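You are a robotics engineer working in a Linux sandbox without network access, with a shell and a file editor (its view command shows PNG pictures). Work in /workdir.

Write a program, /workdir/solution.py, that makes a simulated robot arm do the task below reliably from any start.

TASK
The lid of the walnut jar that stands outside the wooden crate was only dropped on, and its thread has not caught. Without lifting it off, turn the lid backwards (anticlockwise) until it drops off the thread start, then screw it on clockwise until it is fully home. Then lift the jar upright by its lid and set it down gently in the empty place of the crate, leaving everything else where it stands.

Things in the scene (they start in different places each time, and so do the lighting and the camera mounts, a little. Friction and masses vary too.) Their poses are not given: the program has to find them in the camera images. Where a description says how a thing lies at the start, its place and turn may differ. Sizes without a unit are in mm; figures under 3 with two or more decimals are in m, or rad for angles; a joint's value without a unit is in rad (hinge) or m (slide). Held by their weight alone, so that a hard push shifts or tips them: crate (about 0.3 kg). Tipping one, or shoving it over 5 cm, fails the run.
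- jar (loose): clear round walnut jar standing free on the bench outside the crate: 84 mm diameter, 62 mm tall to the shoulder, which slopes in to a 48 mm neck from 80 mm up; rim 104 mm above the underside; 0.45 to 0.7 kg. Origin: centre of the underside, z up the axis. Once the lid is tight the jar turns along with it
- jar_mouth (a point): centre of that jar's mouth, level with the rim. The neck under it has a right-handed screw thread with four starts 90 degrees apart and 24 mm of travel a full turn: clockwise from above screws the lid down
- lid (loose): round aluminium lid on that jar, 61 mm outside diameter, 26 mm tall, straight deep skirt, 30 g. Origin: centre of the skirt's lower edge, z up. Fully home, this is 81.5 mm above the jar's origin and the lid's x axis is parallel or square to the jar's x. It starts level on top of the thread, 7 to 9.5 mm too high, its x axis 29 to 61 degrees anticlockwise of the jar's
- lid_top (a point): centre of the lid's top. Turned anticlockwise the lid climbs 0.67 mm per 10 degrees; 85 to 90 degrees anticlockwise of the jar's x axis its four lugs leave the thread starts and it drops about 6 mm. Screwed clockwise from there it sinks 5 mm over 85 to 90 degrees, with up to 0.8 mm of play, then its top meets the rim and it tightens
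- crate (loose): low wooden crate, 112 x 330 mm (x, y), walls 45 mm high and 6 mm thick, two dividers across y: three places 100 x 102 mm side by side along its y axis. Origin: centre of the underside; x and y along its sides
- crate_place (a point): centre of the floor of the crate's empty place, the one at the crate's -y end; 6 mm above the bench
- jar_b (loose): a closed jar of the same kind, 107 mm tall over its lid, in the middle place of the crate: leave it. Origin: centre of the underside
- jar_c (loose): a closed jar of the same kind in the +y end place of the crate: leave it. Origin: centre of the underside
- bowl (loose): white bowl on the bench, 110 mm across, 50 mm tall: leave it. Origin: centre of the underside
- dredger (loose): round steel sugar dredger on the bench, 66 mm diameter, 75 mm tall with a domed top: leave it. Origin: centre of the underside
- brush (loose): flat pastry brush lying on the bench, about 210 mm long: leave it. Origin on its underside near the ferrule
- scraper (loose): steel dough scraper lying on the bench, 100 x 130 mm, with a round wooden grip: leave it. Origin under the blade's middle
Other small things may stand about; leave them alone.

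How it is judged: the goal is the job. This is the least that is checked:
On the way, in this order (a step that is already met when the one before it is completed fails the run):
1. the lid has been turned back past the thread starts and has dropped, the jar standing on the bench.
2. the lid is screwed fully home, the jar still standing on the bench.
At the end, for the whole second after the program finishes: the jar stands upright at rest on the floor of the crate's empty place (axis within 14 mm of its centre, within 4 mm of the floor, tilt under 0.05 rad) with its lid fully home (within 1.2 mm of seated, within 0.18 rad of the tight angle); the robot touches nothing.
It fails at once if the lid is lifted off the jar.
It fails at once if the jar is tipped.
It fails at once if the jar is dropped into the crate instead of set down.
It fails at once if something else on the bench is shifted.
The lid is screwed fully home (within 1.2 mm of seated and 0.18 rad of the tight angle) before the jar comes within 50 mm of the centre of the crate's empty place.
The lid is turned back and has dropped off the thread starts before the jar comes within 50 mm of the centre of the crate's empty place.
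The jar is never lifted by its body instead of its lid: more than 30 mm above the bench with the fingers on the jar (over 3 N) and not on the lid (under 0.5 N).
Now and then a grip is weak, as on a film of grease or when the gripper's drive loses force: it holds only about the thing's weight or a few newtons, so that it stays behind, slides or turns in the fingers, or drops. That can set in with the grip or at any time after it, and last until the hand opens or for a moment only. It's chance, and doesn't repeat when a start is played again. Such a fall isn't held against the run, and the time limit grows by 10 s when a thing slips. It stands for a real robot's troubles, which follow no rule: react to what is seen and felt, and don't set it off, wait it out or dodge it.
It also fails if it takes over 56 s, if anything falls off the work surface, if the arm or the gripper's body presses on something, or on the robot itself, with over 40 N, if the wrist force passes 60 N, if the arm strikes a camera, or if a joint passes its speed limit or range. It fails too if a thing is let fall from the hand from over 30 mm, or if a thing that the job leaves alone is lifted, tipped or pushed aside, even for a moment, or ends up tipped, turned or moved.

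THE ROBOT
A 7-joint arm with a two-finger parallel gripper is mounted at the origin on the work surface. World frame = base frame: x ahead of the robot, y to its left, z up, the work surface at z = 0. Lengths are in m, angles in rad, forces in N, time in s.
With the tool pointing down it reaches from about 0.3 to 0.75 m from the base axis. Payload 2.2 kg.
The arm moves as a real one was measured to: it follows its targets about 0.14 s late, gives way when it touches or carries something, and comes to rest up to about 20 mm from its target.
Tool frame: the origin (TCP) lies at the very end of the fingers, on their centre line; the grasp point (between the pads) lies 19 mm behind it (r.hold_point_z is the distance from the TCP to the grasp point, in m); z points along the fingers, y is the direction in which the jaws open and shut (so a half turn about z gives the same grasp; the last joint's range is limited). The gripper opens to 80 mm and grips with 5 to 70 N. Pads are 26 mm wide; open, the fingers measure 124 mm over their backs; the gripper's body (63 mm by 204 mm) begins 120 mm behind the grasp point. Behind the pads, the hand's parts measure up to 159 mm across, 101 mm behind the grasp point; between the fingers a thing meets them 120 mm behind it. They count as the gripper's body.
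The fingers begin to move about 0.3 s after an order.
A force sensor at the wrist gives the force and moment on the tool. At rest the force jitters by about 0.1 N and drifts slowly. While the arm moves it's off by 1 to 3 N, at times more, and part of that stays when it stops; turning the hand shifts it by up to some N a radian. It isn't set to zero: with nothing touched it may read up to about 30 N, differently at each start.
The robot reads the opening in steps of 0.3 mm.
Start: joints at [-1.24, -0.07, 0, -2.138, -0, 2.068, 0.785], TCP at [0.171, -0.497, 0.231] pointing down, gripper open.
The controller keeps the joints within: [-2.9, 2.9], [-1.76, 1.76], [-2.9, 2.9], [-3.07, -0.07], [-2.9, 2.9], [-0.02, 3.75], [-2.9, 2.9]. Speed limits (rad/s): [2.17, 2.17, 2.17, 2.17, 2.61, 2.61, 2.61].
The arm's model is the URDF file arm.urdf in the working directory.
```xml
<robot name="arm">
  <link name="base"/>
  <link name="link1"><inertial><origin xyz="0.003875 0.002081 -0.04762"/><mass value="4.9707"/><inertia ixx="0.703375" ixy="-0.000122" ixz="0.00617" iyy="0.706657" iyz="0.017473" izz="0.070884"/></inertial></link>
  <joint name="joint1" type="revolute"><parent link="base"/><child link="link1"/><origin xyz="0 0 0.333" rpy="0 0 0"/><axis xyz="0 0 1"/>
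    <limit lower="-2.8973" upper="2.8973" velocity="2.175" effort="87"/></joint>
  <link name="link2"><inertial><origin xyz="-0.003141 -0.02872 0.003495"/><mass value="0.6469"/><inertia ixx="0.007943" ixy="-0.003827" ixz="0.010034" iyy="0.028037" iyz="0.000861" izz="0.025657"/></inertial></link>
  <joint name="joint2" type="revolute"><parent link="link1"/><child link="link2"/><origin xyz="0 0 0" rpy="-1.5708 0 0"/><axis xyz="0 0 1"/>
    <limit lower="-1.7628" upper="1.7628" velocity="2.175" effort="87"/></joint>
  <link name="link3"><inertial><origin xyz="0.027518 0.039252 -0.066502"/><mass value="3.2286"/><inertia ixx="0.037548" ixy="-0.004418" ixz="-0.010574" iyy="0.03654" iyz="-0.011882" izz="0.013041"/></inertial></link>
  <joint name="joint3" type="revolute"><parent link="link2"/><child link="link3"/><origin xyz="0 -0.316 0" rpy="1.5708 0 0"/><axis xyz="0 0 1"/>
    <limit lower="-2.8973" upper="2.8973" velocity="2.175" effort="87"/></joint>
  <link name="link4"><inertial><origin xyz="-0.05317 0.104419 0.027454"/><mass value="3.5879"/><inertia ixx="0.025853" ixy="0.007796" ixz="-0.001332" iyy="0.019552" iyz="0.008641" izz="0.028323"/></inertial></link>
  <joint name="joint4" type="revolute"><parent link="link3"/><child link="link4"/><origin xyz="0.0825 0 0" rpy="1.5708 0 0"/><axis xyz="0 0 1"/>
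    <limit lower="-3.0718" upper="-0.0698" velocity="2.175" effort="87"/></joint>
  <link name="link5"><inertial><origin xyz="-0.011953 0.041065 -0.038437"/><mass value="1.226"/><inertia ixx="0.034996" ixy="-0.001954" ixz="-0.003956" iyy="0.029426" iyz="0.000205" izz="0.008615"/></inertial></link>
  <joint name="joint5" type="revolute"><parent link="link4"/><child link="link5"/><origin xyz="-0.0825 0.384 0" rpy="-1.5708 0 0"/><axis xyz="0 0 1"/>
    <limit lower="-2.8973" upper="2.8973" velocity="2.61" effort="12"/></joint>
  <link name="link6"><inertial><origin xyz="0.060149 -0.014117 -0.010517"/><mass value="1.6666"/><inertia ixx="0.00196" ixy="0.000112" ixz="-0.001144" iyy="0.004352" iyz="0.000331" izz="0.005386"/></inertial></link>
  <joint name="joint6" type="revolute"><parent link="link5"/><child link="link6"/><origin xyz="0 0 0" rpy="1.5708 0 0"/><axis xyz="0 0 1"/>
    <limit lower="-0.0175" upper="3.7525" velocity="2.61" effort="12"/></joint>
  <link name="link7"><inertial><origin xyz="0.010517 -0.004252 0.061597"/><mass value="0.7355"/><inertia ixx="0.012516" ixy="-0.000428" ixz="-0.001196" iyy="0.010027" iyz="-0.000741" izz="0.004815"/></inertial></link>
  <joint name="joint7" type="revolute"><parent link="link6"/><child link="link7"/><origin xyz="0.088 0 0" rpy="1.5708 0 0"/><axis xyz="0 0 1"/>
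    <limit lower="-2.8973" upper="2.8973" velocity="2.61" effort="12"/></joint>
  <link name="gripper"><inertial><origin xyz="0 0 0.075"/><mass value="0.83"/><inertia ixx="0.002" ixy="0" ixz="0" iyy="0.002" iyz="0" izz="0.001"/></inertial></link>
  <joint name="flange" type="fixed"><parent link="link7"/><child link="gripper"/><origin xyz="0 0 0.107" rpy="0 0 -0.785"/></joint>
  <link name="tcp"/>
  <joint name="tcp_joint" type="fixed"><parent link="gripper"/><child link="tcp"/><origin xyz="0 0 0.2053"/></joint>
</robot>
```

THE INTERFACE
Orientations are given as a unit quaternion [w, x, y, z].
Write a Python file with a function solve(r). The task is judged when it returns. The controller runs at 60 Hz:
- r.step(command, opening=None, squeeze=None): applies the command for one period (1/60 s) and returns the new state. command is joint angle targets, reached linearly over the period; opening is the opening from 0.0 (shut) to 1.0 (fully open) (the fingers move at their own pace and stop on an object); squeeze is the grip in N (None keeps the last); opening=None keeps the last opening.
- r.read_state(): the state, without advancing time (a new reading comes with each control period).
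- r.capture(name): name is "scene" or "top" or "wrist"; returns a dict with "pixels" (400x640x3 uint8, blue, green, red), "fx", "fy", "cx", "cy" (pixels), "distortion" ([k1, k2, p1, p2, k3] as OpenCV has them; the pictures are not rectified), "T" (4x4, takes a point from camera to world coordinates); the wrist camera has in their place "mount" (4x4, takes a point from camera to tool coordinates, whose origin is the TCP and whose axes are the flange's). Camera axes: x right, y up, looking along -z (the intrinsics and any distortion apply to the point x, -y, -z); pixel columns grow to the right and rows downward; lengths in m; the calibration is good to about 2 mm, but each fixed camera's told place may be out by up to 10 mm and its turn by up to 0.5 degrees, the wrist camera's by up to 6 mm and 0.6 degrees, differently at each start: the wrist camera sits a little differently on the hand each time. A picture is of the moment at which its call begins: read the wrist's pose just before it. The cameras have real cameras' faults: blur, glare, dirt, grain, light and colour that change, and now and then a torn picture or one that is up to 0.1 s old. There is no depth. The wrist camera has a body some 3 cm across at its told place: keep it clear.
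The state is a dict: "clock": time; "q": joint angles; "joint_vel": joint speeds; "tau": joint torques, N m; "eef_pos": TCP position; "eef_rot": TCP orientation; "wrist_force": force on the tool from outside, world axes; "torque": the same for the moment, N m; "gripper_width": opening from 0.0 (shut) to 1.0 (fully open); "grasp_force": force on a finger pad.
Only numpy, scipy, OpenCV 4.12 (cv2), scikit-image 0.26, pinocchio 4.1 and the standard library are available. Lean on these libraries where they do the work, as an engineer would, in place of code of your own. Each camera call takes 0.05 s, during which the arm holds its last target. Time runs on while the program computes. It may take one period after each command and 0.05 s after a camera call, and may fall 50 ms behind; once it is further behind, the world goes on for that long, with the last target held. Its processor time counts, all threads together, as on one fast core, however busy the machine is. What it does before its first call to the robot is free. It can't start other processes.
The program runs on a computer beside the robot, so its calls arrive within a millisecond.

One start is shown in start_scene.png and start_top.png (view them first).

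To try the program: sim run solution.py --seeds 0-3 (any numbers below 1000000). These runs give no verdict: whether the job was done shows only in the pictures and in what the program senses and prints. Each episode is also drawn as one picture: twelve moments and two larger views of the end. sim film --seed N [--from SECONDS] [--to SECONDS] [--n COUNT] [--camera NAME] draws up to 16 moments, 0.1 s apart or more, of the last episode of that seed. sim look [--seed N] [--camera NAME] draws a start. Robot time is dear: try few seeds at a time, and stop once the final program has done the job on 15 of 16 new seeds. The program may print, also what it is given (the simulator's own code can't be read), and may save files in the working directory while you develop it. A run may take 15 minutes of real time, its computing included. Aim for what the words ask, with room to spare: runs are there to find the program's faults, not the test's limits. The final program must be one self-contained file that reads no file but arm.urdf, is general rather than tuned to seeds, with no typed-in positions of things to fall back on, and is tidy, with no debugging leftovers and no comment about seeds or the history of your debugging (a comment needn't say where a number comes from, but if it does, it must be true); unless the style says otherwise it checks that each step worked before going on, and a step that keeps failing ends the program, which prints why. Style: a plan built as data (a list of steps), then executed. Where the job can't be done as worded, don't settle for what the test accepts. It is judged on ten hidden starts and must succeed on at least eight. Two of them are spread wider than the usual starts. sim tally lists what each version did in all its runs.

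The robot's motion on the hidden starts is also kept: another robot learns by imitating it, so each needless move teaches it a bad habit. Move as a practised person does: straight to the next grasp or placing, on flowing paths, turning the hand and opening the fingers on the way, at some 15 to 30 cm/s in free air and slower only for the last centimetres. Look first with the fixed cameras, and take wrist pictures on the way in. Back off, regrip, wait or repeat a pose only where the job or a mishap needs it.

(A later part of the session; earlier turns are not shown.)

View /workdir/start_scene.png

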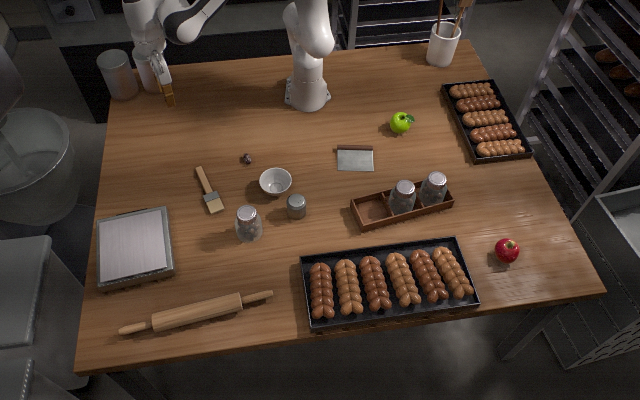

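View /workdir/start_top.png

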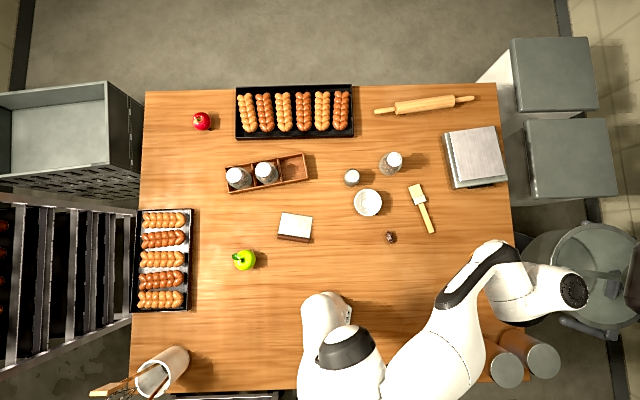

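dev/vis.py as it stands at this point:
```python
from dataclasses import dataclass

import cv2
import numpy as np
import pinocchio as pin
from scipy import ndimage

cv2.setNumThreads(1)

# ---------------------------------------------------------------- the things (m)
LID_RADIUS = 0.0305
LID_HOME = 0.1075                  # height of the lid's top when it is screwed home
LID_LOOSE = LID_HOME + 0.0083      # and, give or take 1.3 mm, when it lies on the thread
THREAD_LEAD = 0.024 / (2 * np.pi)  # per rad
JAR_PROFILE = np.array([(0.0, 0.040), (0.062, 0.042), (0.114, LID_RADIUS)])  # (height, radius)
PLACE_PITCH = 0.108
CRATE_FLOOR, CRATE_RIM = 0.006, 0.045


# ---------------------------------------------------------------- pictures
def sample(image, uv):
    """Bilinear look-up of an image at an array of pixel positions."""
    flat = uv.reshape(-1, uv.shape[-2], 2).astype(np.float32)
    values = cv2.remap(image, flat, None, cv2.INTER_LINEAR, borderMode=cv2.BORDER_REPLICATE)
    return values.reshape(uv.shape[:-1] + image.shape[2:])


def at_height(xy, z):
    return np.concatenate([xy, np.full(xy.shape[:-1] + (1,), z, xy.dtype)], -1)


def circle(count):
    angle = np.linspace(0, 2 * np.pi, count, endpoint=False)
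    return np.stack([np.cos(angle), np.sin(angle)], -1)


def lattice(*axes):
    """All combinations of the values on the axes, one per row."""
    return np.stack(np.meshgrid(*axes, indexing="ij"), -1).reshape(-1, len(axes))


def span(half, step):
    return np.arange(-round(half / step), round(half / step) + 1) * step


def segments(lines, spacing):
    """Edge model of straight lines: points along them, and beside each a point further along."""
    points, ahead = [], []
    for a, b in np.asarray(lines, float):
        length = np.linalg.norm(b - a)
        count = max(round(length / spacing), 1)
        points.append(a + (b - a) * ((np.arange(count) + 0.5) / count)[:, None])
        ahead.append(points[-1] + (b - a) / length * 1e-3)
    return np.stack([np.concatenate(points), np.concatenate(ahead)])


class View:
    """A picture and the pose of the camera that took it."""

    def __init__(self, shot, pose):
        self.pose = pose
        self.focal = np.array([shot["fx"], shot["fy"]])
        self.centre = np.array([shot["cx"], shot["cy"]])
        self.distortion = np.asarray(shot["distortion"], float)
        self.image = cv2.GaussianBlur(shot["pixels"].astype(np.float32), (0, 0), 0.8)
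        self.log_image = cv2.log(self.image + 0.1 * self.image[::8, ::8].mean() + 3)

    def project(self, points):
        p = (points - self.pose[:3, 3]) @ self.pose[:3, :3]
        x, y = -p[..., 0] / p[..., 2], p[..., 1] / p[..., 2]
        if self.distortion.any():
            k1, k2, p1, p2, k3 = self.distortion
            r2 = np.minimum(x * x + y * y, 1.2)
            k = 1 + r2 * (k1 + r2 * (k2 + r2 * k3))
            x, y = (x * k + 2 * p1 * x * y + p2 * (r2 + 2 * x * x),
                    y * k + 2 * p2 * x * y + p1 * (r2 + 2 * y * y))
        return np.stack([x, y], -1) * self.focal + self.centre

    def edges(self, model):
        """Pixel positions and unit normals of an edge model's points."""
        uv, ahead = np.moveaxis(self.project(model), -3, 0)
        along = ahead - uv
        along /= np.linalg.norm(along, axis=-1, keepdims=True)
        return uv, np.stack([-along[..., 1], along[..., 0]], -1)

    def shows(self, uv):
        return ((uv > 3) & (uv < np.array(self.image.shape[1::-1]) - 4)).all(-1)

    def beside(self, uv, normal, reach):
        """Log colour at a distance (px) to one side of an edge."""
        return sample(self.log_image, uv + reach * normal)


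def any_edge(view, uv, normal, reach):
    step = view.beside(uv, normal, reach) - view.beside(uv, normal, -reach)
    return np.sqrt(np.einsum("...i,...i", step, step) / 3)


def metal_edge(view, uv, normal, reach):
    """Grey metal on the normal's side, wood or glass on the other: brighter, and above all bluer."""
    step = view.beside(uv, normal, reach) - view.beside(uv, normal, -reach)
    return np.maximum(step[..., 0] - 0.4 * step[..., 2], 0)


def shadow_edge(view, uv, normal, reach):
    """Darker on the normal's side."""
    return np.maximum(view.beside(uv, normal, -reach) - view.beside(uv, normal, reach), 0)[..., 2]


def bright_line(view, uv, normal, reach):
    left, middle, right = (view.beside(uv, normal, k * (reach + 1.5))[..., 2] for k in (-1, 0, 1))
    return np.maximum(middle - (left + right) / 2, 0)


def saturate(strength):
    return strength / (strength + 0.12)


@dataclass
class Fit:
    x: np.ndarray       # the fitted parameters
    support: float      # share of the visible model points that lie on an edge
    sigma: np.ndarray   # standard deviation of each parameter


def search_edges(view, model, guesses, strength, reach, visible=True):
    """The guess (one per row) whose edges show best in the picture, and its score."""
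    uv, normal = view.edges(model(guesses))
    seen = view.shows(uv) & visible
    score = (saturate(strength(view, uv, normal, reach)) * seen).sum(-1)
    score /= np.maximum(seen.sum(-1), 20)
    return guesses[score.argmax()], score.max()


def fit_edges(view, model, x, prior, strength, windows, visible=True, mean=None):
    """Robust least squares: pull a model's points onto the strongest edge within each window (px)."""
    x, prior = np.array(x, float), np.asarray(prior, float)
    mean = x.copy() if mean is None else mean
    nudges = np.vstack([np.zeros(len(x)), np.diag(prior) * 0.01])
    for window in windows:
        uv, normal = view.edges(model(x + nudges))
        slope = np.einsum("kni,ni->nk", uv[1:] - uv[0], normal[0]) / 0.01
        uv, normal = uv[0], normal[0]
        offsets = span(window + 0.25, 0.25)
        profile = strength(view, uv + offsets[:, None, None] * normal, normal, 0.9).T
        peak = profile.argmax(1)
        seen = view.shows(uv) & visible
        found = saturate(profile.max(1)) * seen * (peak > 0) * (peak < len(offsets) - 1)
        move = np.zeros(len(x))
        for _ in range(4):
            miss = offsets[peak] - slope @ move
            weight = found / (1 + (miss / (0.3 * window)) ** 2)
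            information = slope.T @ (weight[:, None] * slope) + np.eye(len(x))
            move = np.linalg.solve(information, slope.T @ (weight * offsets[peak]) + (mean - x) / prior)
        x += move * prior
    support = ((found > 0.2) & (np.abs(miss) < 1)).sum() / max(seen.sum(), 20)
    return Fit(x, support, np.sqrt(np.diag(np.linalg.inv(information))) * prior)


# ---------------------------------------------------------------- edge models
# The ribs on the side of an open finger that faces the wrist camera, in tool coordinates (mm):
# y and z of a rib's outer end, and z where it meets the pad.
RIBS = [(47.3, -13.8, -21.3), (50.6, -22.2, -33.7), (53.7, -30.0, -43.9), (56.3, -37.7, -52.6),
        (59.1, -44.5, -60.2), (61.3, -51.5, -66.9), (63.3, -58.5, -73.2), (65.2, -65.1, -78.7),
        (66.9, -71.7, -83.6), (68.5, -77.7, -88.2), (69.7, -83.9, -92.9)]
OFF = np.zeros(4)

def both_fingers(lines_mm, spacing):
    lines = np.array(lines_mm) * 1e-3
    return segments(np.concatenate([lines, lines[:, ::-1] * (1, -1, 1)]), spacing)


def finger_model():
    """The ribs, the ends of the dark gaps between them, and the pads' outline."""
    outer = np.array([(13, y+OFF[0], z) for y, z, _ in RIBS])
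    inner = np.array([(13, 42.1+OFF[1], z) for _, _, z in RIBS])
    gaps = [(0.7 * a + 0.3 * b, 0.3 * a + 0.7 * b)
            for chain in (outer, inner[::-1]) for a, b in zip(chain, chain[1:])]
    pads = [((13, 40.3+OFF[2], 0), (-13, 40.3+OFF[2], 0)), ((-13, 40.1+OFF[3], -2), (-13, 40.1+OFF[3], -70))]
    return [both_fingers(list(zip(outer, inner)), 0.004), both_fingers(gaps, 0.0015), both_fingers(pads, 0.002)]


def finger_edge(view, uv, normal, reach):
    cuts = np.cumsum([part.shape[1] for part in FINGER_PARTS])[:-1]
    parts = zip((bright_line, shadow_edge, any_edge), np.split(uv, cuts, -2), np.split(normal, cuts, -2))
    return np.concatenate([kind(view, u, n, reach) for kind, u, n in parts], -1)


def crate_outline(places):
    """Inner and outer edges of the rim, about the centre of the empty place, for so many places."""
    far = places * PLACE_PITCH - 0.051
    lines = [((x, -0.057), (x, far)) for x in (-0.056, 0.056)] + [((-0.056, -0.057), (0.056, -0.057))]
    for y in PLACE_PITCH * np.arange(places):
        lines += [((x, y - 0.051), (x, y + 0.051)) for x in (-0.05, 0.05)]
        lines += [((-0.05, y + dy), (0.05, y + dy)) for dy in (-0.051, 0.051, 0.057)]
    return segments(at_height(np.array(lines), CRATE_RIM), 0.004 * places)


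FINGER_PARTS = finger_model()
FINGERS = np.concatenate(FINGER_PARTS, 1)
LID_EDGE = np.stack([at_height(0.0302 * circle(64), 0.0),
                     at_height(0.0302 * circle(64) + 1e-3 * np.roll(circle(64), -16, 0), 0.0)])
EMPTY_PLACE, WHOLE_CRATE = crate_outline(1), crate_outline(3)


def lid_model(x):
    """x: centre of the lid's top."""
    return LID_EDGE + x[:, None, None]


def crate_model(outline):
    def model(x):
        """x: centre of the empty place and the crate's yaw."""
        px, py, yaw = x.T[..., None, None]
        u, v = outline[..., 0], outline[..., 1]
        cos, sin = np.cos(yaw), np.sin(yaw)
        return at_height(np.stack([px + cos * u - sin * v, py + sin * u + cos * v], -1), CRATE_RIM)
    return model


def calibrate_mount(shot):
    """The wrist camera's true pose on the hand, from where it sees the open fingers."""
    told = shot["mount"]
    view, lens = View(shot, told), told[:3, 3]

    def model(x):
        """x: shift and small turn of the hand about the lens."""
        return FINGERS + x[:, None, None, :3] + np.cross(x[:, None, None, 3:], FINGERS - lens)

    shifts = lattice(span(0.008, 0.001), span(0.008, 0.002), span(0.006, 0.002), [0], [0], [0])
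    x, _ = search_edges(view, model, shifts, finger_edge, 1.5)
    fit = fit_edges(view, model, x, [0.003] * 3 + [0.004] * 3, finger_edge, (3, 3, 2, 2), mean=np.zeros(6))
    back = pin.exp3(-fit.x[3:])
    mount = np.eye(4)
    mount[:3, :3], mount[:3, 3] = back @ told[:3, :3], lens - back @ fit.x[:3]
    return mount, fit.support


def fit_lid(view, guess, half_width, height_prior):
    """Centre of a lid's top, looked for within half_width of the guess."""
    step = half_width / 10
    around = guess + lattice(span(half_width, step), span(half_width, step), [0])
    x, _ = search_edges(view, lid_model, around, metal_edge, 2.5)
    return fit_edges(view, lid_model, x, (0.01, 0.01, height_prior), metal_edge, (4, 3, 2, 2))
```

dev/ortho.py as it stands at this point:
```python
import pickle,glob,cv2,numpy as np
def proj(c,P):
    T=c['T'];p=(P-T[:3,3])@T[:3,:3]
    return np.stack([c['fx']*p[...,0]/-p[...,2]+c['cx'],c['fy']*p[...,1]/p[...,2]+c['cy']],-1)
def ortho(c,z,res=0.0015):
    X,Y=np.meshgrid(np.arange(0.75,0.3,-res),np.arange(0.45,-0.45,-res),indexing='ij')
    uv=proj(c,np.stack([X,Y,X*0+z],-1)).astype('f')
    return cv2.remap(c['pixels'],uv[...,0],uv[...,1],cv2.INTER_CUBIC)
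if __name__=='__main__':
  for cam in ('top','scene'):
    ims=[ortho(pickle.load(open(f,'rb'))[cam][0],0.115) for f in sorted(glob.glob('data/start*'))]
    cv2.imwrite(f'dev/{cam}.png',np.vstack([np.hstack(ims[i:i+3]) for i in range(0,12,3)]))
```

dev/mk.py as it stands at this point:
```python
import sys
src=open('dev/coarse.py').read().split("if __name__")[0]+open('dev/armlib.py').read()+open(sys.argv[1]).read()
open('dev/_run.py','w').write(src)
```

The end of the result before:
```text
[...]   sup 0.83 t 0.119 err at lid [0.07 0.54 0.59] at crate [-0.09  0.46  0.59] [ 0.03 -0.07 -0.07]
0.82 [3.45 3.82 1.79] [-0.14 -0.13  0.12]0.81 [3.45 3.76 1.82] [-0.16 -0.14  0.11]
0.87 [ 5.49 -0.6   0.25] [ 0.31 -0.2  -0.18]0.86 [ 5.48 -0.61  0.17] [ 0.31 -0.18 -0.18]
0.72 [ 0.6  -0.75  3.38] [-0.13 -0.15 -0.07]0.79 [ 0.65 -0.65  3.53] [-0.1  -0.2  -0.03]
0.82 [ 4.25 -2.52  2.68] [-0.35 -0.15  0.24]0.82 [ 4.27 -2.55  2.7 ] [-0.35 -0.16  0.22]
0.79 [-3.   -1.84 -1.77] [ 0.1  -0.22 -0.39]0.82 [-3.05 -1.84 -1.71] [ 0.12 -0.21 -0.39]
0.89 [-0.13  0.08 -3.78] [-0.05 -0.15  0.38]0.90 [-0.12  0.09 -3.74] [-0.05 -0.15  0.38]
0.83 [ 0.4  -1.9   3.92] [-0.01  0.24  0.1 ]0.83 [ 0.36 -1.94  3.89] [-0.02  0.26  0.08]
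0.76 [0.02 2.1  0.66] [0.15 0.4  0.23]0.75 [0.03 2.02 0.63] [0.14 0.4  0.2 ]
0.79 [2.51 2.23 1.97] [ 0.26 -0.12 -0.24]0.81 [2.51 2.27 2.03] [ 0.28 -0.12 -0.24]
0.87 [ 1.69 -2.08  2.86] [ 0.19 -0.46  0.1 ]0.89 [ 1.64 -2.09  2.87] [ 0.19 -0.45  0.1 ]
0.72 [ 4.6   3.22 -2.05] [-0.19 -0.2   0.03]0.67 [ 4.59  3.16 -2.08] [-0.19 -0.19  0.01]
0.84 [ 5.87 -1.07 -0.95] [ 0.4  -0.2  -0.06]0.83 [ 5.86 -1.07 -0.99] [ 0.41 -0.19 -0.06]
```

```bash
cd /workdir; python3 - <<'E'
s=open('dev/vis.py').read()
s=s.replace("OFF = np.zeros(4)\n","\n").replace("y+OFF[0]","y - 0.4").replace("+OFF[1]","").replace("40.3+OFF[2]","40.2").replace("40.1+OFF[3]","40.7")
s=s.replace("span(0.008, 0.001), span(0.008, 0.002), span(0.006, 0.002)","span(0.009, 0.0015), span(0.0075, 0.0015), span(0.006, 0.003)")
s+='''

# ---------------------------------------------------------------- the first look
CELL = 0.005
BENCH = np.stack(np.meshgrid(np.arange(0.2, 0.8, CELL), span(0.65, CELL), indexing="ij"), -1).astype(np.float32)


def jar_likeness(view):
    """For each bench cell, how well a jar standing there outlines something greyer than the wood."""
    grey = (view.image[..., 0] + 1) / (view.image[..., 2] + 5)
    wood = np.median(sample(grey, view.project(at_height(BENCH[::4, ::4], 0))))
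    grey = np.clip((grey - wood) / max(1 - wood, 0.2), -0.2, 1).astype(np.float32)
    lid_like = sample(cv2.blur(grey, (7, 7)), view.project(at_height(BENCH, LID_LOOSE))) > 0.35

    lens, outward = view.pose[:3, 3], circle(20)
    scale = lens[2] / (lens[2] - JAR_PROFILE[:, 0])
    centres = lens[:2] + (BENCH[lid_like][:, None] - lens[:2]) * scale[:, None]
    radii = JAR_PROFILE[:, 1] * scale
    outermost = (centres @ outward.T + radii[:, None]).argmax(1)
    outline = np.take_along_axis(centres, outermost[..., None], 1) + radii[outermost][..., None] * outward
    inside, outside = (sample(grey, view.project(at_height(outline + d * outward, 0))) for d in (-0.006, 0.006))
    likeness = np.zeros(BENCH.shape[:2])
    likeness[lid_like] = np.clip(inside - outside, -0.1, 0.35).mean(1) / 0.35
    return likeness


def jar_candidates(views):
    """The likeliest jars, best first: (score, position as each fixed camera has it)."""
    maps = [jar_likeness(view) for view in views]
    total = maps[0] + ndimage.maximum_filter(maps[1], 11)
    found = []
    for _ in range(5):
        cell = np.unravel_index(total.argmax(), total.shape)
        distance = np.linalg.norm(BENCH - BENCH[cell], axis=-1)
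        spots = [BENCH.reshape(-1, 2)[(m - 9 * (distance > 0.036) - distance).argmax()] for m in maps]
        found.append((total[cell], np.array(spots, float)))
        total[distance < 0.07] = -1
    return found


def crate_beside(view, middle, end):
    """The crate's pose and score, if the jars in its middle and end places stand about there."""
    middle, end = (fit_lid(view, np.r_[xy, CRATE_FLOOR + LID_HOME], 0.015, 1e-4).x[:2] for xy in (middle, end))
    yaw = np.arctan2(*(end - middle)[::-1]) - np.pi / 2
    x = np.r_[middle, yaw] + lattice(span(0.009, 0.003), span(0.009, 0.003), span(0.12, 0.024))
    x[:, :2] += PLACE_PITCH * np.c_[np.sin(x[:, 2]), -np.cos(x[:, 2])]
    x, score = search_edges(view, crate_model(WHOLE_CRATE), x, any_edge, 1.0)
    return x, score
'''
open('dev/vis.py','w').write(s)
E
cat > dev/a8.py <<'E'
from vis import *
import pickle,glob,time
np.set_printoptions(precision=1,suppress=True,linewidth=170)
ims=[]
for f in sorted(glob.glob('data/start*')):
    d=pickle.load(open(f,'rb')); t=time.process_time()
    V=[View(d[n][0],d[n][0]['T']) for n in ('top','scene')]
    C=jar_candidates(V); print(f[-7:],[float(round(c[0],2)) for c in C],end=' ')
    j,b,c=sorted(C[:3],key=lambda c:c[1][0,1]); row=[]
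    for k,v in enumerate(V):
        L=fit_lid(v,np.r_[j[1][k],LID_LOOSE],.015,1e-4)
        x,s=crate_beside(v,b[1][k],c[1][k]); _,s2=crate_beside(v,c[1][k],b[1][k])
        F=fit_edges(v,crate_model(WHOLE_CRATE),x,(.005,.005,.05),any_edge,(1.5,1,1))
        print('| lid',L.x[:2]*1e3,'%.2f'%L.support,'rel',(x-np.r_[L.x[:2],0])*1e3,(F.x-x)*1e3,'%.2f %.2f'%(s,s2),end='')
        uv=v.project(crate_model(WHOLE_CRATE)(x[None])[0,0]); c0=(uv.mean(0)-[75,35]).astype(int)
        im=v.image[c0[1]:c0[1]+70,c0[0]:c0[0]+150]; im=cv2.resize((im/im.max()*255).astype('uint8'),None,fx=3,fy=3,interpolation=cv2.INTER_CUBIC)
        for p in ((uv-c0)*3+1).round().astype(int): cv2.circle(im,tuple(map(int,p)),0,(0,255,0))
        row.append(im)
    print(' %.2f'%(time.process_time()-t)); ims.append(np.hstack(row))
cv2.imwrite('dev/p.png',np.vstack([np.hstack(ims[i:i+2]) for i in range(0,12,2)]))
exec(open('dev/armlib.py').read())
for f in sorted(glob.glob('data/ex1*')):
    d=pickle.load(open(f,'rb')); M,_=calibrate_mount(d['pics'][0][1]); u=d['c']-d['b']
    g=np.r_[2*d['b']-d['c'],np.arctan2(u[1],u[0])-np.pi/2]; print(f,g*1e3)
    for st,s in d['pics'][6:]:
        v=View(s,fk(st['q'])@M);t=time.process_time()
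        x,sc=search_edges(v,crate_model(EMPTY_PLACE),g+lattice(span(.03,.002),span(.03,.002),span(.2,.04)),any_edge,1.5)
        F=fit_edges(v,crate_model(EMPTY_PLACE),x,(.005,.005,.05),any_edge,(3,2,2))
        print('  ',F.x*1e3,'%.2f %.2f'%(sc,F.support),F.sigma*1e3,time.process_time()-t)
E
python3 dev/a8.py
```

View /workdir/dev/p.png

```text
000.pkl [1.88, 1.84, 1.64, 1.07, 1.05] | lid [ 636.6 -233.6] 0.36 rel [-53.1 474.2 264.7] [ 2.2 -0.1 13.7] 0.74 0.59| lid [ 642.3 -245.1] 0.14 rel [-38.3 466.6 307.2] [ -2.7  -0.4 -31.3] 0.56 0.47 0.37
001.pkl [1.88, 1.57, 1.47, 1.1, 1.05] | lid [ 606.9 -241.3] 0.30 rel [ -31.6  411.3 -356.5] [-0.8 -3.9 16.9] 0.67 0.52| lid [ 558.9 -263.8] 0.19 rel [  10.2  427.9 -241.1] [1.2 1.2 2.1] 0.63 0.48 0.22
002.pkl [1.99, 1.85, 1.64, 1.04, 0.88] | lid [ 564.5 -294.7] 0.27 rel [-47.9 447.1  51.3] [ 0.6 -3.9 -0.6] 0.69 0.59| lid [ 591.5 -292.8] 0.44 rel [-66.2 448.8 104.5] [  0.5  -3.3 -21. ] 0.55 0.46 0.16
003.pkl [1.99, 1.69, 1.48, 1.32, 0.99] | lid [ 504.  -109.8] 0.28 rel [ -38.4  358.3 -223.7] [-1.5 -0.6 -2.1] 0.56 0.51| lid [ 500.4 -133.5] 0.30 rel [-19.9 401.7  33.5] [-1.5  0.7  3.6] 0.41 0.42 0.20
004.pkl [1.91, 1.8, 1.69, 1.2, 1.0] | lid [ 441.5 -145.2] 0.11 rel [ 128.6  347.9 -158.9] [0.1 1.1 7. ] 0.69 0.50| lid [ 420.6 -157.5] 0.28 rel [ 159.6  360.  -117.9] [-1.5 -2.8 -0.4] 0.54 0.49 0.17
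005.pkl [1.85, 1.4, 1.29, 1.02, 1.01] | lid [ 615.5 -174.7] 0.38 rel [-69.  468.2  24.7] [ -0.6   0.4 -12. ] 0.58 0.52| lid [ 649.  -187.1] 0.44 rel [-155.5  496.2 -340.1] [-1.5 -0.8  6.3] 0.44 0.42 0.16
006.pkl [1.97, 1.53, 1.46, 0.98, 0.96] | lid [ 576.4 -183.3] 0.31 rel [-118.2  291.7  -83.1] [ 0.4 -3.5 15.3] 0.73 0.62| lid [ 551.  -151.4] 0.23 rel [ -90.6  265.2 -107.3] [ 0.2 -3.1 28.5] 0.36 0.36 0.18
007.pkl [1.95, 1.88, 1.47, 1.33, 1.01] | lid [ 532.2 -235.8] 0.44 rel [ 55.1 450.8 -36.9] [ -0.9  -2.2 -11. ] 0.66 0.55| lid [ 526.5 -217.7] 0.47 rel [ 72.1 450.5  38.5] [ 1.7 -0.  -0.3] 0.40 0.36 0.17
008.pkl [1.8, 1.46, 1.36, 1.19, 1.0] | lid [ 588.1 -384. ] 0.20 rel [-17.9 654.7 157.7] [0.2 1.7 0.6] 0.77 0.57| lid [ 630.4 -392.6] 0.41 rel [-38.4 680.6 290.6] [ 0.9 -0.8 -7.5] 0.45 0.43 0.17
009.pkl [1.89, 1.78, 1.73, 1.07, 1.0] | lid [ 562.9 -112.4] 0.27 rel [-45.9 149.6 162. ] [-1.2  4.1 18. ] 0.63 0.55| lid [ 538.4 -101.2] 0.31 rel [-45.8 164.4  85.7] [ 2.2 -4.3 20.4] 0.42 0.43 0.19
010.pkl [1.99, 1.81, 1.79, 1.17, 1.07] | lid [ 457.3 -164.3] 0.16 rel [  93.4  346.3 -270.5] [-0.6 -3.2  4.3] 0.64 0.44| lid [ 430.5 -143.9] 0.34 rel [ 125.9  337.8 -134.2] [ 4.   0.2 15.6] 0.41 0.30 0.16
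011.pkl [1.88, 1.8, 1.59, 1.0, 0.99] | lid [641. -52.] 0.22 rel [-179.5  124.6 -287.9] [-1.8 -1.9  6.7] 0.51 0.40| lid [627.4 -93.9] 0.34 rel [-163.9  140.2 -274.9] [-1.4  2.4 -1.4] 0.57 0.47 0.17
data/ex1_495_129.pkl [ 460.   250.  -233.7]
   [ 442.9  245.  -287.9] 0.58 0.62 [0.1 0.2 3.6] 3.530402486
   [ 444.1  249.7 -290.4] 0.55 0.58 [0.1 0.2 3.4] 0.8170629470000002
   [ 444.   249.3 -289.9] 0.49 0.67 [0.1 0.2 3.7] 0.7754458880000001
data/ex1_574_300.pkl [505. 140.   0.]
   [516.4 157.9  43.9] 0.61 0.47 [0.2 0.2 3.9] 2.0402387300000004
   [515.3 153.3  37.1] 0.65 0.45 [0.2 0.2 3.8] 2.0434518279999985
   [516.4 156.9  48.4] 0.58 0.56 [0.1 0.2 3.7] 2.077004931000001
data/ex1_595_254.pkl [ 580.   160.  -223.5]
   [ 570.2  155.6 -247. ] 0.62 0.65 [0.1 0.2 3.6] 2.092533049
   [ 571.   160.  -245.7] 0.57 0.64 [0.1 0.1 3.2] 2.0885309979999995
   [ 570.7  159.5 -244.8] 0.58 0.66 [0.1 0.2 3.6] 0.7169702839999985
data/ex1_639_219.pkl [580.  240.  197.4]
   [592.8 218.8 276.2] 0.63 0.40 [0.2 0.2 3.9] 2.256869951999999
   [598.2 222.3 269.6] 0.64 0.60 [0.1 0.1 3.5] 2.5943017710000014
   [596.1 230.7 266.9] 0.65 0.55 [0.1 0.1 3.3] 0.7143432419999982
```

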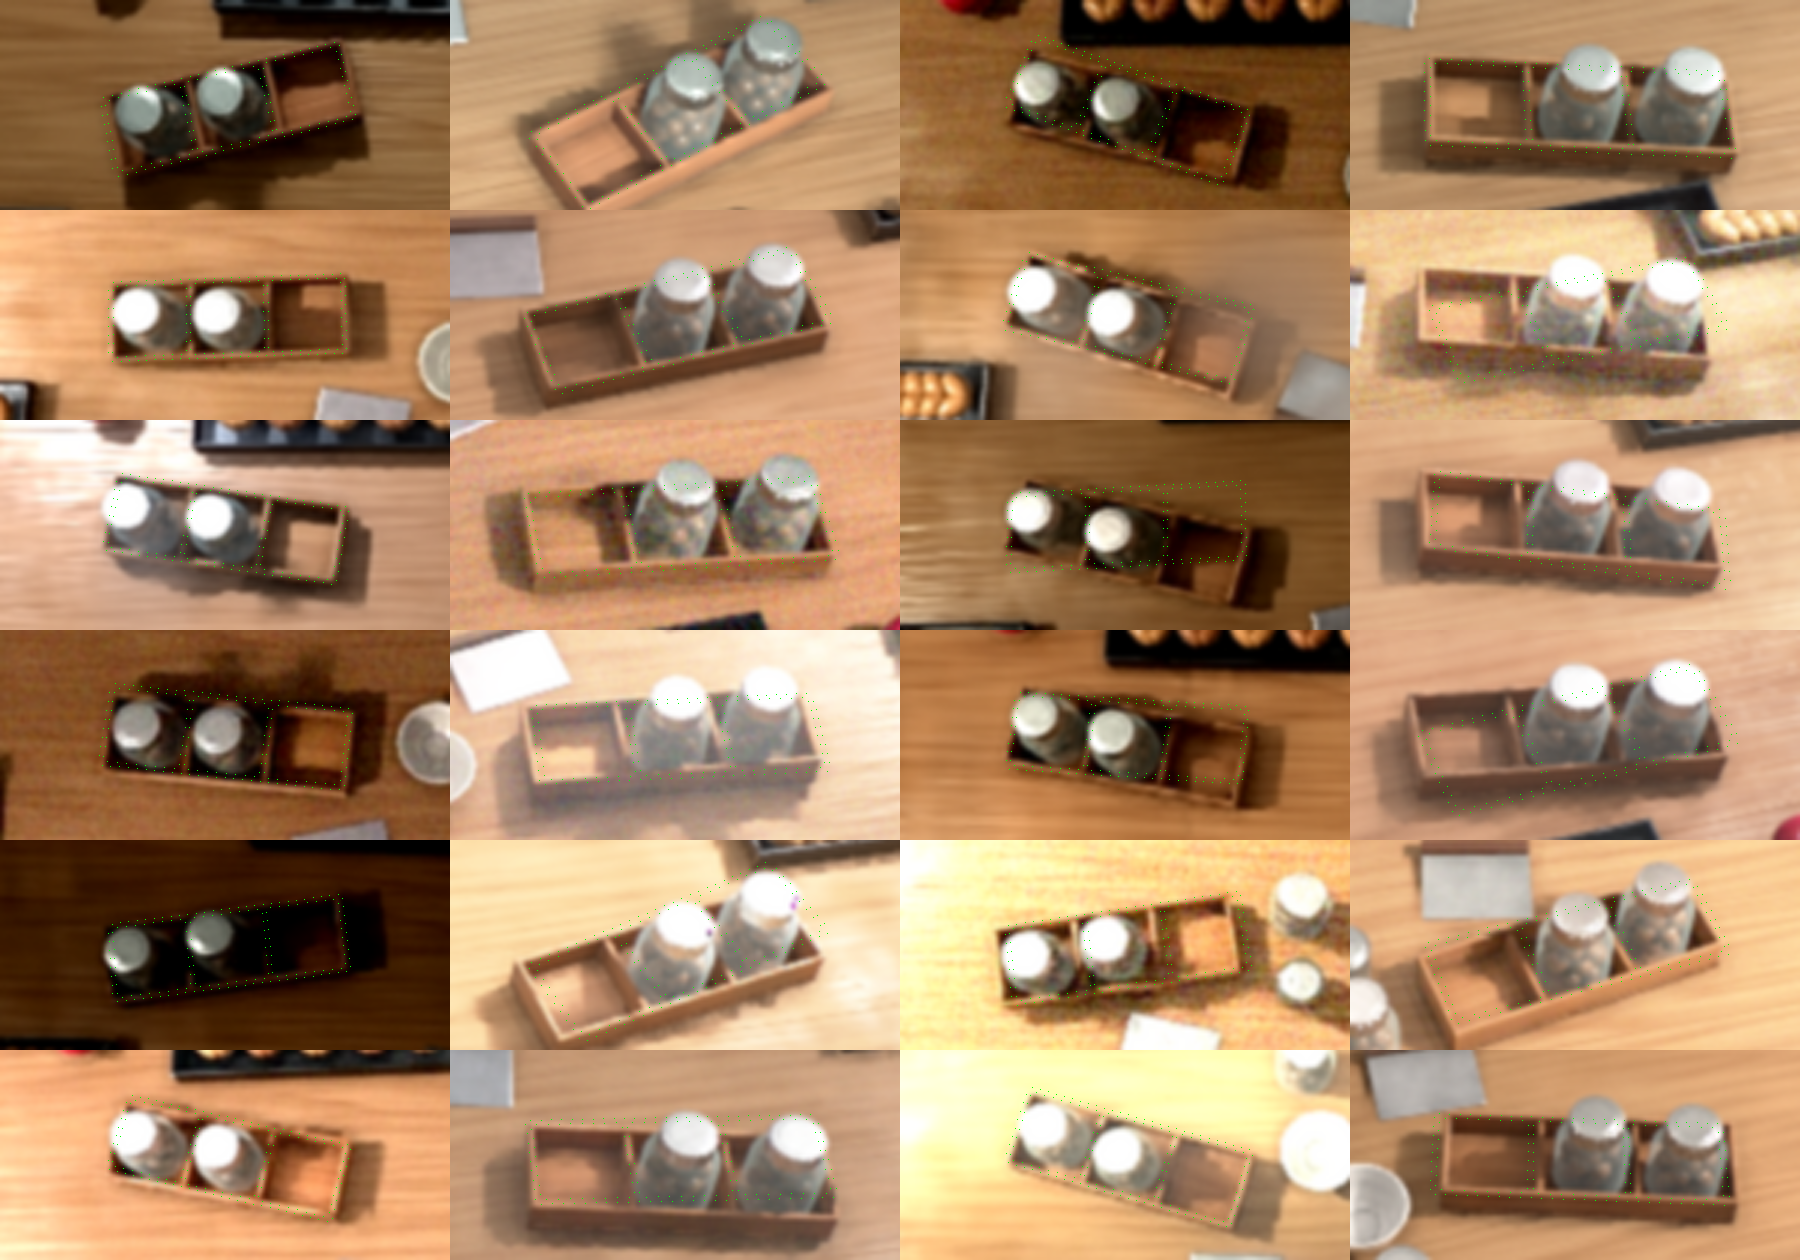

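```bash
cd /workdir; python3 - <<'E'
s=open('dev/vis.py').read()
s=s.replace('''    """Grey metal on the normal's side, wood or glass on the other: brighter, and above all bluer."""
    step = view.beside(uv, normal, reach) - view.beside(uv, normal, -reach)''','''    """Wood or glass on the normal's side, grey metal on the other: brighter, and above all bluer."""
    step = view.beside(uv, normal, -reach) - view.beside(uv, normal, reach)''')
a=s.index('def crate_outline'); b=s.index('FINGER_PARTS =')
s=s[:a]+'''def crate_parts():
    """The rim round the empty place, about its centre: the inner edges, then the outer ones."""
    def loop(x, y):
        return [(x, y), (x, -y), (-x, -y), (-x, y), (x, y)]
    inner, outer = loop(0.050, 0.051), loop(0.056, 0.057)[::-1]
    inner_lines = list(zip(inner, inner[1:])) + [((-0.05, 0.057), (0.05, 0.057))][::-1]
    inner_lines[-1] = inner_lines[-1][::-1]
    outer_lines = [((0.056, 0.11), (0.056, -0.057)), ((0.056, -0.057), (-0.056, -0.057)), ((-0.056, -0.057), (-0.056, 0.11))]
    return [segments(at_height(np.array(lines), CRATE_RIM), 0.005) for lines in (inner_lines, outer_lines)]


def rim_edge(view, uv, normal, reach):
    cuts = [CRATE_PARTS[0].shape[1]]
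    parts = zip((shadow_edge, any_edge), np.split(uv, cuts, -2), np.split(normal, cuts, -2))
    return np.concatenate([kind(view, u, n, reach) for kind, u, n in parts], -1)


'''+s[b:]
s=s.replace("EMPTY_PLACE, WHOLE_CRATE = crate_outline(1), crate_outline(3)","CRATE_PARTS = crate_parts()\nEMPTY_PLACE = np.concatenate(CRATE_PARTS, 1)")
a=s.index('def crate_beside')
s=s[:a]+'''def find_place(view, guess, half_width, half_turn, visible=True):
    """The empty place near a guess. The long walls fix one coordinate and the yaw, the short ones the other."""
    model = crate_model(EMPTY_PLACE)
    x = guess
    for across, along, turn in ((half_width, 0, half_turn), (0, half_width, 0), (0.003, 0.003, 0.03)):
        moves = lattice(span(across, 0.0015), span(along, 0.0015), span(turn, 0.03))
        moves[:, :2] = moves[:, :2] @ [[np.cos(x[2]), np.sin(x[2])], [-np.sin(x[2]), np.cos(x[2])]]
        x, score = search_edges(view, model, x + moves, rim_edge, 1.2, visible)
    return x, score


def crate_beside(view, middle, end):
    """The crate's pose and score, if the jars in its middle and end places stand about there."""
    middle, end = (fit_lid(view, np.r_[xy, CRATE_FLOOR + LID_HOME], 0.02, 1e-4).x[:2] for xy in (middle, end))
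    along = (end - middle) / np.linalg.norm(end - middle)
    guess = np.r_[middle - PLACE_PITCH * along, np.arctan2(-along[0], along[1])]
    x,score=find_place(view, guess, 0.012, 0.09)
    return x,score,guess
'''
open('dev/vis.py','w').write(s)
s=open('dev/a8.py').read()
s=s.replace("x,s=crate","x,s,g=crate").replace("_,s2=","_,s2,_=").replace("WHOLE_CRATE","EMPTY_PLACE").replace("any_edge","rim_edge").replace("(F.x-x)*1e3","(g-x)*1e3")
s=s.replace("x,sc=search_edges(v,crate_model(EMPTY_PLACE),g+lattice(span(.03,.002),span(.03,.002),span(.2,.04)),rim_edge,1.5)","x,sc=find_place(v,g,.03,.15)")
s=s.replace("exec(open","W=[]\nexec(open")
s+='''        im=(v.image/np.percentile(v.image,95)*220).clip(0,255).astype('uint8')
        for p in v.project(crate_model(EMPTY_PLACE)(F.x[None])[0,0]).round().astype(int): cv2.circle(im,tuple(map(int,p)),1,(0,255,0),-1)
        W.append(im)
cv2.imwrite('dev/w.png',np.vstack([np.hstack(W[i:i+3]) for i in range(0,12,3)]))
'''
open('dev/a8.py','w').write(s)
E
python3 dev/a8.py
```

View /workdir/dev/w.png

```text
000.pkl [1.88, 1.84, 1.64, 1.07, 1.05] | lid [ 639.  -218.2] 0.98 rel [-52.2 451.  278.6] [  0.4  -1.4 -30. ] 0.67 0.31| lid [ 659.4 -229.7] 1.00 rel [-54.  452.3 273.3] [ -2.5  -2.2 -30. ] 0.56 0.25 0.28
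001.pkl [1.88, 1.57, 1.47, 1.1, 1.05] | lid [ 597.3 -258.3] 0.73 rel [ -21.8  420.8 -267.7] [ 8.2  1.3 60. ] 0.66 0.34| lid [ 586. -249.] 1.00 rel [ -22.2  417.8 -276.9] [ 4.8  0.5 60. ] 0.63 0.20 0.12
002.pkl [1.99, 1.85, 1.64, 1.04, 0.88] | lid [ 574.2 -300.2] 0.83 rel [-58.  450.5  77. ] [ -6.   -0.1 -60. ] 0.68 0.23| lid [ 578.2 -292.6] 1.00 rel [-56.5 445.1  61.2] [ -8.9  -1.5 -60. ] 0.61 0.24 0.11
003.pkl [1.99, 1.69, 1.48, 1.32, 0.99] | lid [ 496.1 -135.8] 0.75 rel [ -44.6  382.7 -298.7] [ 4.2  3.5 30. ] 0.50 0.24| lid [ 484.3 -129.3] 0.95 rel [ -49.5  385.  -290.4] [ 5.8  3.2 30. ] 0.58 0.21 0.12
004.pkl [1.91, 1.8, 1.69, 1.2, 1.0] | lid [ 428.  -131.9] 0.86 rel [ 145.1  337.8 -102.4] [ -1.5   0.2 -30. ] 0.63 0.21| lid [ 427.1 -140.7] 0.98 rel [ 147.1  340.4 -127.1] [-4.5  0.6  0. ] 0.58 0.22 0.13
005.pkl [1.85, 1.4, 1.29, 1.02, 1.01] | lid [ 639.5 -183.8] 0.78 rel [-146.7  481.7 -233.5] [  5.8  -1.6 -30. ] 0.60 0.29| lid [ 635.9 -186.1] 1.00 rel [-149.1  485.6 -266.4] [0. 0. 0.] 0.60 0.20 0.11
006.pkl [1.97, 1.53, 1.46, 0.98, 0.96] | lid [ 563.1 -174.7] 0.84 rel [-114.4  280.3  -77.2] [ 9.1  1.1 30. ] 0.72 0.35| lid [ 567.3 -174.4] 1.00 rel [-109.4  278.1  -47.4] [3.  1.4 0. ] 0.50 0.18 0.13
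007.pkl [1.95, 1.88, 1.47, 1.33, 1.01] | lid [ 520.5 -226.4] 0.84 rel [  39.4  441.4 -157.7] [ -0.8   4.7 -30. ] 0.62 0.29| lid [ 512.4 -217.1] 1.00 rel [  44.7  442.2 -174.6] [ -3.5   5.3 -30. ] 0.61 0.21 0.12
008.pkl [1.8, 1.46, 1.36, 1.19, 1.0] | lid [ 599.8 -396.5] 0.83 rel [-30.1 673.9 170.3] [11.9  1.3 60. ] 0.70 0.41| lid [ 617.4 -395.6] 0.95 rel [-25.5 664.4 145.3] [10.2  2.4 90. ] 0.57 0.29 0.12
009.pkl [1.89, 1.78, 1.73, 1.07, 1.0] | lid [560.5 -92.9] 0.86 rel [-46.1 146.2 148.9] [ 7.   4.5 60. ] 0.60 0.25| lid [549.3 -91. ] 0.97 rel [-43.5 145.3 196.2] [ 5.   5.8 30. ] 0.53 0.19 0.14
010.pkl [1.99, 1.81, 1.79, 1.17, 1.07] | lid [ 436.2 -147.9] 0.80 rel [ 120.   328.4 -256.6] [ 1.  -1.7 60. ] 0.55 0.18| lid [ 446.5 -137.6] 0.97 rel [ 119.2  328.9 -204. ] [-0.7 -2.9  0. ] 0.55 0.21 0.12
011.pkl [1.88, 1.8, 1.59, 1.0, 0.99] | lid [627.4 -70.3] 0.83 rel [-166.7  143.  -266.4] [ -6.7   3.9 -60. ] 0.47 0.16| lid [634.  -82.2] 1.00 rel [-171.4  143.1 -281.6] [ -6.6   3.9 -60. ] 0.65 0.21 0.14
data/ex1_495_129.pkl [ 460.   250.  -233.7]
   [ 443.   245.2 -289.6] 0.46 0.60 [0.2 0.2 3.4] 0.026060220999999828
   [ 443.2  246.8 -290.4] 0.47 0.63 [0.1 0.2 2.8] 0.027189686000000268
   [ 443.9  249.2 -290.4] 0.37 0.52 [0.2 0.2 3.2] 0.025737775999999712
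data/ex1_574_300.pkl [505. 140.   0.]
   [517.3 157.9  50.4] 0.48 0.46 [0.2 0.2 3.6] 0.026138545999999874
   [517.3 157.9  49.8] 0.49 0.45 [0.2 0.2 2.9] 0.026047313999999933
   [516.4 159.   50.3] 0.50 0.49 [0.1 0.2 3.3] 0.02426815299999996
data/ex1_595_254.pkl [ 580.   160.  -223.5]
   [ 570.2  156.  -242. ] 0.50 0.60 [0.1 0.2 3.2] 0.027472535000000242
   [ 570.9  159.9 -242.7] 0.53 0.61 [0.1 0.2 2.7] 0.024582794000000074
   [ 570.8  160.  -240. ] 0.57 0.77 [0.1 0.2 2.6] 0.02392790999999983
data/ex1_639_219.pkl [580.  240.  197.4]
   [598.8 221.5 269.1] 0.53 0.48 [0.2 0.2 3.2] 0.027510794000000338
   [598.4 222.4 269.3] 0.57 0.63 [0.1 0.2 2.7] 0.025041336000000136
   [598.  224.9 264.8] 0.61 0.52 [0.2 0.2 3.1] 0.02457041800000015
```

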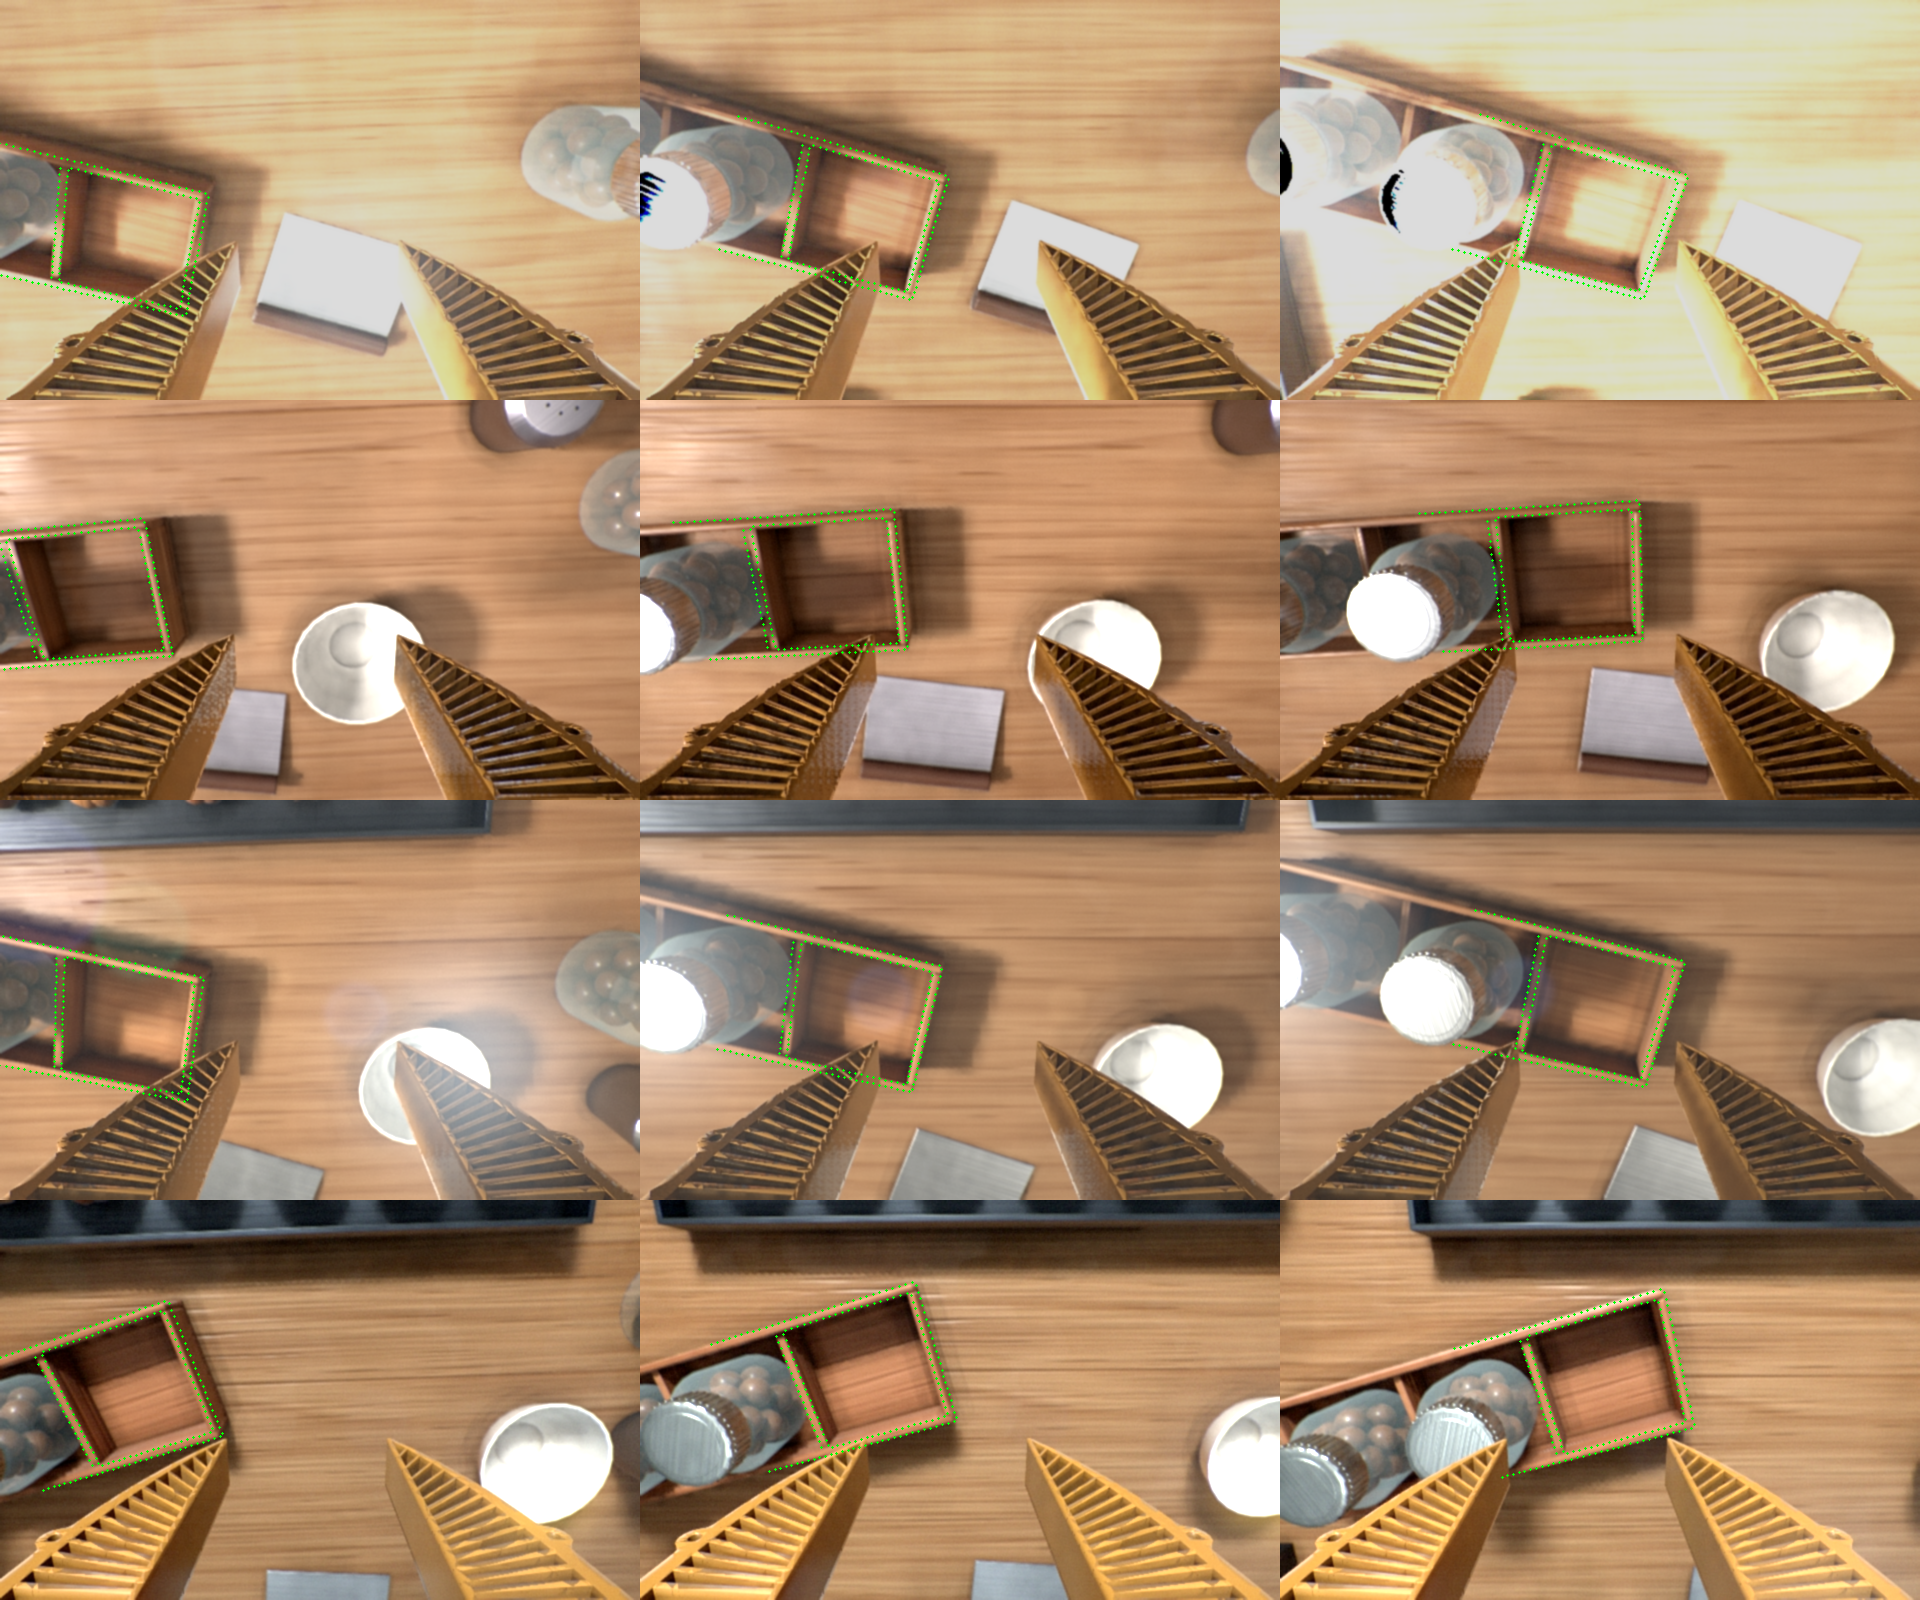

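```bash
cd /workdir; cat > dev/a9.py <<'E'
from vis import *
import vis,pickle,glob,time
np.set_printoptions(precision=2,suppress=True,linewidth=170)
exec(open('dev/armlib.py').read())
div=(EMPTY_PLACE[0,:,1]>0.0505)&(abs(EMPTY_PLACE[0,:,0])<.0499)
base=crate_model(EMPTY_PLACE)
for f in sorted(glob.glob('data/ex1*')):
    d=pickle.load(open(f,'rb')); M,_=calibrate_mount(d['pics'][0][1]); u=d['c']-d['b']
    g=np.r_[2*d['b']-d['c'],np.arctan2(u[1],u[0])-np.pi/2]
    for st,s in d['pics'][6:]:
        v=View(s,fk(st['q'])@M)
        x,sc=find_place(v,g,.03,.15,~div)
        F=fit_edges(v,base,x,(.005,.005,.05),rim_edge,(3,2,2),~div)
        P=base(F.x[None])[0]; ey=np.array([-np.sin(F.x[2]),np.cos(F.x[2]),0]); o=[]
        for sel in (div&(EMPTY_PLACE[0,:,1]<.054),div&(EMPTY_PLACE[0,:,1]>.054)):
            S=span(.008,.0002); o.append(S[np.argmax([saturate(shadow_edge(v,*v.edges(P[:,sel]+ey*a),.9)).mean() for a in S])]*1e3)
        ray=P[0,div].mean(0)-v.pose[:3,3]
        print(F.x*1e3,F.support,np.array(o),'slope %.2f'%(ray@ey/-ray[2]))
E
python3 dev/a9.py
```

```text
[ 444.11  249.01 -288.43] 0.6666666666666666 [-4.2 -3.2] slope 0.58
[ 444.09  249.81 -291.2 ] 0.7567567567567568 [-3.6 -2.8] slope 0.33
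[ 444.08  249.59 -289.21] 0.5878378378378378 [-2.6 -0.8] slope 0.07
[517.25 157.89  49.67] 0.5909090909090909 [-4.8 -4. ] slope 0.81
[517.25 158.39  48.92] 0.5743243243243243 [-3.8 -3.2] slope 0.53
[516.13 160.75  60.71] 0.5202702702702703 [-4.4 -4.8] slope 0.26
[ 571.14  159.75 -241.75] 0.8169014084507042 [-3.6 -3.8] slope 0.62
[ 570.91  159.98 -242.87] 0.7635135135135135 [-2.  -2.6] slope 0.35
[ 570.83  160.23 -240.45] 0.7972972972972973 [-3.2 -1. ] slope 0.10
[598.01 224.92 271.54] 0.6453900709219859 [-4.4 -3.2] slope 0.74
[597.58 225.57 269.03] 0.6891891891891891 [-3.2 -2.6] slope 0.46
[596.25 231.15 262.88] 0.581081081081081 [-7.4 -6.8] slope 0.22
```

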